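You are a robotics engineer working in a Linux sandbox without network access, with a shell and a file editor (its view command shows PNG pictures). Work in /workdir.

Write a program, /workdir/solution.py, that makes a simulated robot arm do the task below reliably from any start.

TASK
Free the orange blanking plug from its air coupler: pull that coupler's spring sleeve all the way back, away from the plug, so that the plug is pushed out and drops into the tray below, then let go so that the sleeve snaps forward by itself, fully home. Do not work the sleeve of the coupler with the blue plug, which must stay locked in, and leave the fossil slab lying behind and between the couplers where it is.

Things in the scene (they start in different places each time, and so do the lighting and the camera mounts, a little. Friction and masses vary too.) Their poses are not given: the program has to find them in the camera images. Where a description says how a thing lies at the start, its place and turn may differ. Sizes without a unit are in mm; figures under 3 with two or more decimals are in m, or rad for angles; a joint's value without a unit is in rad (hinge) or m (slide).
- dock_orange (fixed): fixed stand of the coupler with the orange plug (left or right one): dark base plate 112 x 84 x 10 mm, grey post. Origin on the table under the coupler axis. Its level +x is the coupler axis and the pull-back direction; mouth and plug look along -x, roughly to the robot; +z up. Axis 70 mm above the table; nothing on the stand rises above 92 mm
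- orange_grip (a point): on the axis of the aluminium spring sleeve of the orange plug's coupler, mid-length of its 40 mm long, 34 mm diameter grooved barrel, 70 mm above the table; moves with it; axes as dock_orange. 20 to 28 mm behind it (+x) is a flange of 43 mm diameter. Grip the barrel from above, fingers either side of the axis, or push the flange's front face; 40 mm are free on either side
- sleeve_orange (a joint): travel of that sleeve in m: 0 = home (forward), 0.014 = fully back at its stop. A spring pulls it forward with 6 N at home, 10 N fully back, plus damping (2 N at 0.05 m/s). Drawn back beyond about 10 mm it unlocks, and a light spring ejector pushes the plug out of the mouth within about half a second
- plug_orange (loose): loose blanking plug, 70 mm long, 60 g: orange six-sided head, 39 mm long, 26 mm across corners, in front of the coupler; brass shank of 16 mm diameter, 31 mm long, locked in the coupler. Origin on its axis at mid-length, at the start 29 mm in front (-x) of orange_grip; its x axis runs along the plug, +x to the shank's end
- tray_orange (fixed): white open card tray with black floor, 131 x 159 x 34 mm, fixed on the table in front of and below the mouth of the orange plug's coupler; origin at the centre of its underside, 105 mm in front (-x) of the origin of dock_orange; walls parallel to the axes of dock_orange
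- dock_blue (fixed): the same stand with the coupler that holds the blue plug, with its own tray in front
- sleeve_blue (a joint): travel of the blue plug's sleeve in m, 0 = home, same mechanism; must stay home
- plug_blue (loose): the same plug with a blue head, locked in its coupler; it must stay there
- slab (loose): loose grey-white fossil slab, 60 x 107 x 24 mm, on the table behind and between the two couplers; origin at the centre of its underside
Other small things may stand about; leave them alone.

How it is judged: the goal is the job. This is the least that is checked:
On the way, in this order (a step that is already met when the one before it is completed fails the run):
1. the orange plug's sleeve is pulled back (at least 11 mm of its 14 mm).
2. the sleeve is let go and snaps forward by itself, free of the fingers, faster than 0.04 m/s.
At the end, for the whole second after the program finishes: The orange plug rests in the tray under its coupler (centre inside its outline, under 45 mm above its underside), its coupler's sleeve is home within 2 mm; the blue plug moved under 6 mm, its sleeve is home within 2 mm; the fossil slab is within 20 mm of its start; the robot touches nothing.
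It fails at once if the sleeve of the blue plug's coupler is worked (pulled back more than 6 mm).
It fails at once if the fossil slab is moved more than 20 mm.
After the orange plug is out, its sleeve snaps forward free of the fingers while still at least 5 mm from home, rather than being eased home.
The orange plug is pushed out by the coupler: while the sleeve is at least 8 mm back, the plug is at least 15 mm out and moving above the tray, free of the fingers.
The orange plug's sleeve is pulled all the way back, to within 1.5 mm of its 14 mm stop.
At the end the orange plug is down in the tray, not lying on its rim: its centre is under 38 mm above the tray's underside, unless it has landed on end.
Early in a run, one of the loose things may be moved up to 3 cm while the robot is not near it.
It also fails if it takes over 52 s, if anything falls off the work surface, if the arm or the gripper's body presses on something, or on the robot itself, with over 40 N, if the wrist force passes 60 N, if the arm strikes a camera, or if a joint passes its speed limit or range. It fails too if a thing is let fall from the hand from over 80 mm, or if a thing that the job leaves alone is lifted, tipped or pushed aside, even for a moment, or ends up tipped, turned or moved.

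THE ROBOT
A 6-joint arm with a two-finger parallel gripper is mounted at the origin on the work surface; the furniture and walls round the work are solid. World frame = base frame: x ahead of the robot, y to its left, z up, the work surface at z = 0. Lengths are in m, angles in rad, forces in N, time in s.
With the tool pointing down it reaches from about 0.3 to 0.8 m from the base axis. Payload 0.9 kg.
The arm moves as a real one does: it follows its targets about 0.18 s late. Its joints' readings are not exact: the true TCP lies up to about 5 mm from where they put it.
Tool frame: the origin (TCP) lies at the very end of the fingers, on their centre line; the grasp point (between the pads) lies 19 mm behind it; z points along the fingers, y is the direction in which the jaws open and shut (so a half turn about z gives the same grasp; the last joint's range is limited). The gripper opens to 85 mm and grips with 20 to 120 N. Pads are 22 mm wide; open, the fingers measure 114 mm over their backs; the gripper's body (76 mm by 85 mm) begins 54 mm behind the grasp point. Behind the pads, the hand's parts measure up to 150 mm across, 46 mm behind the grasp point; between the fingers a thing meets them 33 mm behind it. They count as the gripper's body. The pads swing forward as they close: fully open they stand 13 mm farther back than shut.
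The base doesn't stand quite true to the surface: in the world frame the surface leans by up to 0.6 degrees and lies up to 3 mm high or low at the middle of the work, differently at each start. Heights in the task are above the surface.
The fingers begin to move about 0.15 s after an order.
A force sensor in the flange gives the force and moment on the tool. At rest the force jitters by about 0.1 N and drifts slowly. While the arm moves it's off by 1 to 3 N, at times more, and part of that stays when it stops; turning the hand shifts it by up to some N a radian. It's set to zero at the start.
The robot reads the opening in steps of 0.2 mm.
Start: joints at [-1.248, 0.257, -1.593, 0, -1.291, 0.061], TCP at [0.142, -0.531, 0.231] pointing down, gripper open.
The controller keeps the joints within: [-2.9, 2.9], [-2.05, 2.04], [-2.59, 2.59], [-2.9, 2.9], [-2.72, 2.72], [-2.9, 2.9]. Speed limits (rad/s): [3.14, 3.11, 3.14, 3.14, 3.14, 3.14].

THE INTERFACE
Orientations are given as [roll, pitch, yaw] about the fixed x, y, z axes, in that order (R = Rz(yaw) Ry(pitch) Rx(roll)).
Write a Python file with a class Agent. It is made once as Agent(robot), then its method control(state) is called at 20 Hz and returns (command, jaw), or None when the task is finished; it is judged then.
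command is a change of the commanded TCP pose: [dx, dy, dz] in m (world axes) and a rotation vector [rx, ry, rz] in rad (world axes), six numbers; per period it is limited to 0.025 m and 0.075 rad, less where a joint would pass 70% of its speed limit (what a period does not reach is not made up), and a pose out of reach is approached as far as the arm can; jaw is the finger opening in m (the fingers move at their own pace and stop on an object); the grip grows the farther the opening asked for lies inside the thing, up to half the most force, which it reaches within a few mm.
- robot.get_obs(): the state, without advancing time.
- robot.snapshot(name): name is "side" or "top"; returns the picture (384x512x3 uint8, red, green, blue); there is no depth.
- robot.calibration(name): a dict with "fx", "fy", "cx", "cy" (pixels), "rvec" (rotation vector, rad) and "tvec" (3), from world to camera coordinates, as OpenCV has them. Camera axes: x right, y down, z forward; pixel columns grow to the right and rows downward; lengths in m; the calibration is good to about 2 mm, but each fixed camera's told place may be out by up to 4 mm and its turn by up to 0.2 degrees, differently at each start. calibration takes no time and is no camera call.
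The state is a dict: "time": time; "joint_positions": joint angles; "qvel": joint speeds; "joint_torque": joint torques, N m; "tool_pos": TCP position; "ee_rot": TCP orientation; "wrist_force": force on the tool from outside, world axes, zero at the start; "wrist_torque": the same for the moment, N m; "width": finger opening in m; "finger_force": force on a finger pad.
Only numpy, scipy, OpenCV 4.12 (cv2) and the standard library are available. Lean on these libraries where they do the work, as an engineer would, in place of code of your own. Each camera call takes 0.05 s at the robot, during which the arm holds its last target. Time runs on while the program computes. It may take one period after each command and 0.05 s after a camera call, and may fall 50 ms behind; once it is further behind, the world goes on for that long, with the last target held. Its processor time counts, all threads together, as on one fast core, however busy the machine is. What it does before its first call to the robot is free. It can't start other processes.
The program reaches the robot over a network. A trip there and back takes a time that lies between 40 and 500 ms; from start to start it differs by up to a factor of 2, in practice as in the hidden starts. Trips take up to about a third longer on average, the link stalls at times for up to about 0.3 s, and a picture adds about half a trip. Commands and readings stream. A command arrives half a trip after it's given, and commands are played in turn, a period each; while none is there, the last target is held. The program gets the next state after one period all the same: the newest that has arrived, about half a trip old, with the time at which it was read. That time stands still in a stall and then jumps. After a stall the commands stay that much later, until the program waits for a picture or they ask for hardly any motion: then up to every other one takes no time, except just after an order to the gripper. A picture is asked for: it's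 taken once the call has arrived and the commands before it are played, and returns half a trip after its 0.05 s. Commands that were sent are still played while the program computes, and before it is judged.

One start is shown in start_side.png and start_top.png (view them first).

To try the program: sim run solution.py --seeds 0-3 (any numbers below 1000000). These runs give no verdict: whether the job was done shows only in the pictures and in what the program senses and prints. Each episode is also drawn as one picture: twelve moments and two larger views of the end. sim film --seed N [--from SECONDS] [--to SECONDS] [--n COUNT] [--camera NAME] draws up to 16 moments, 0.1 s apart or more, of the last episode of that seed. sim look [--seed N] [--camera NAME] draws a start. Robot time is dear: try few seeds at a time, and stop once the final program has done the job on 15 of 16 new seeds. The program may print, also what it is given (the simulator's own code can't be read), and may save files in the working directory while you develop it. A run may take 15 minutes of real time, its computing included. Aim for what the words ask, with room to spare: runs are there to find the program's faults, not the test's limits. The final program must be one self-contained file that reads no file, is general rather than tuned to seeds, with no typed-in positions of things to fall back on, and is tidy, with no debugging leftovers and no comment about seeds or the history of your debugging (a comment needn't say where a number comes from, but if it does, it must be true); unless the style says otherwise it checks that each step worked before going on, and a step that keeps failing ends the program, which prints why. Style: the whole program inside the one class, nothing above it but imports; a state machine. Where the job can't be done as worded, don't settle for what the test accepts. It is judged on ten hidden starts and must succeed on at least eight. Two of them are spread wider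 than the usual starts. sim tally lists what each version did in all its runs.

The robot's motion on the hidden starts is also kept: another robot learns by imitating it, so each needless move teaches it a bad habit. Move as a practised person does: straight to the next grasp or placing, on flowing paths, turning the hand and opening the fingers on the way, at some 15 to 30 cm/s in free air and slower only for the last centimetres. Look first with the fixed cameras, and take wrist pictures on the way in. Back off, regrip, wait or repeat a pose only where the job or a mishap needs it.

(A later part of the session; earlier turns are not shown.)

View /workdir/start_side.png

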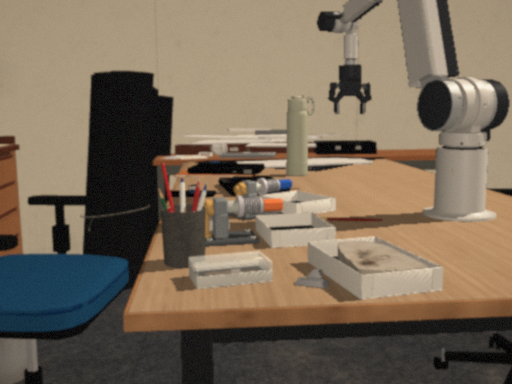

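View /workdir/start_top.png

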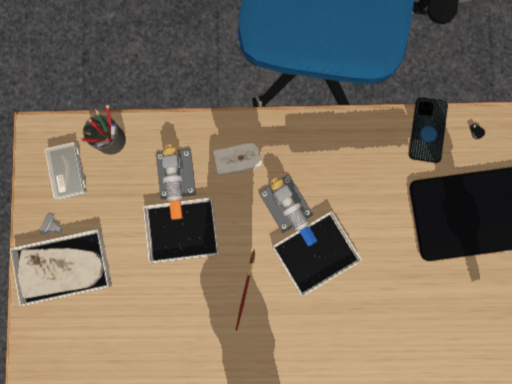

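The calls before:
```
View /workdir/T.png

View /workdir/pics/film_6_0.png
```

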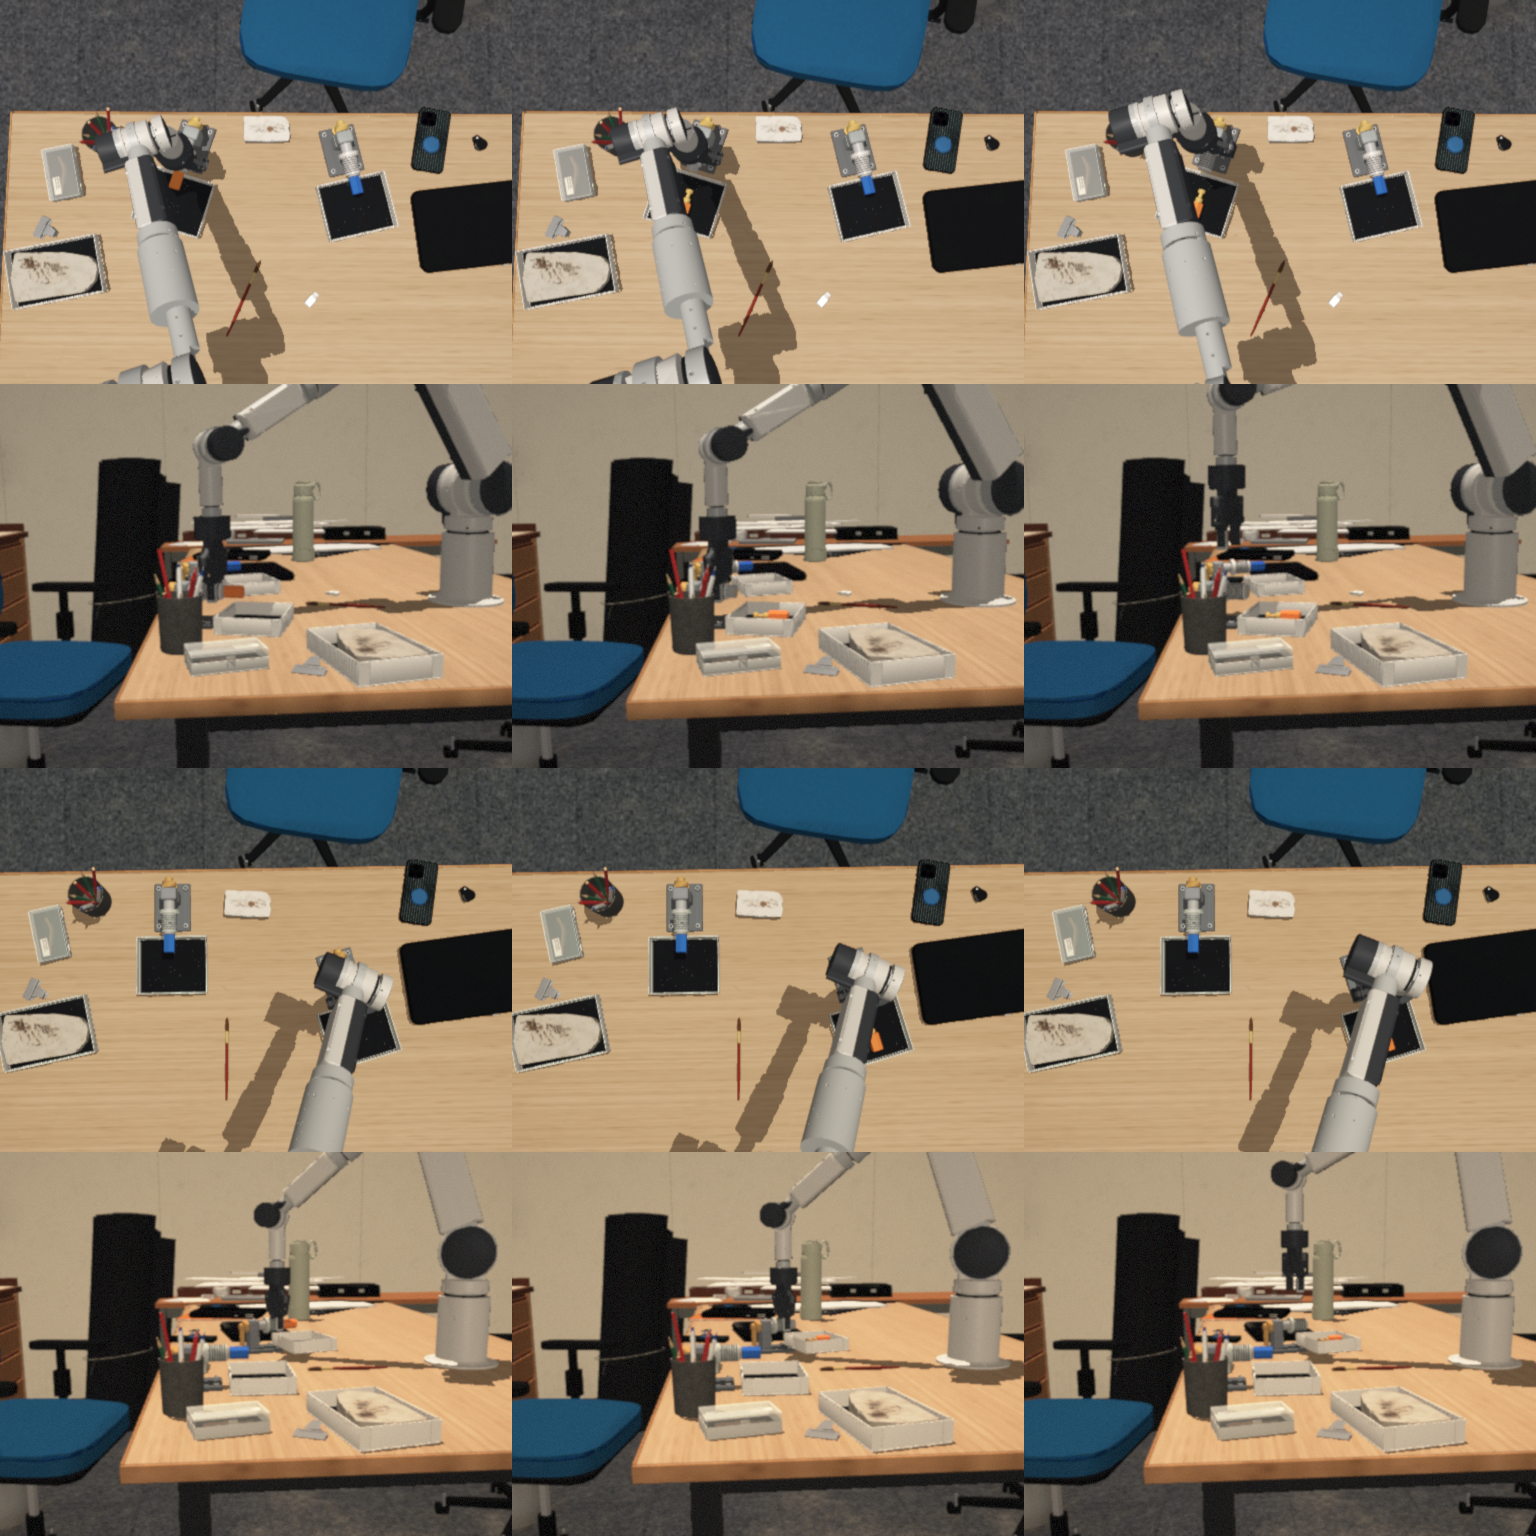

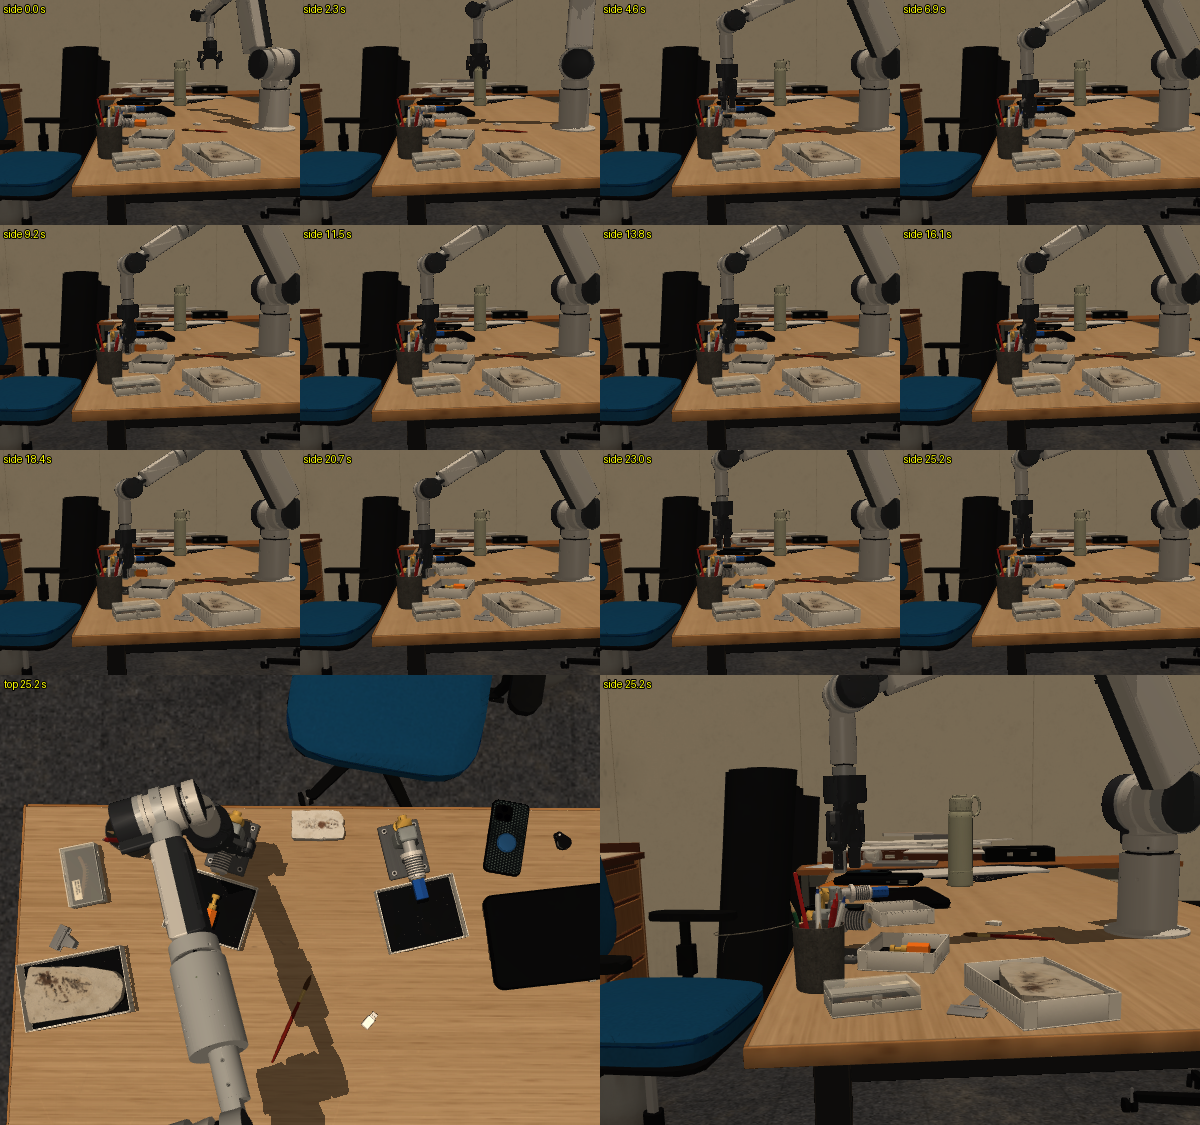

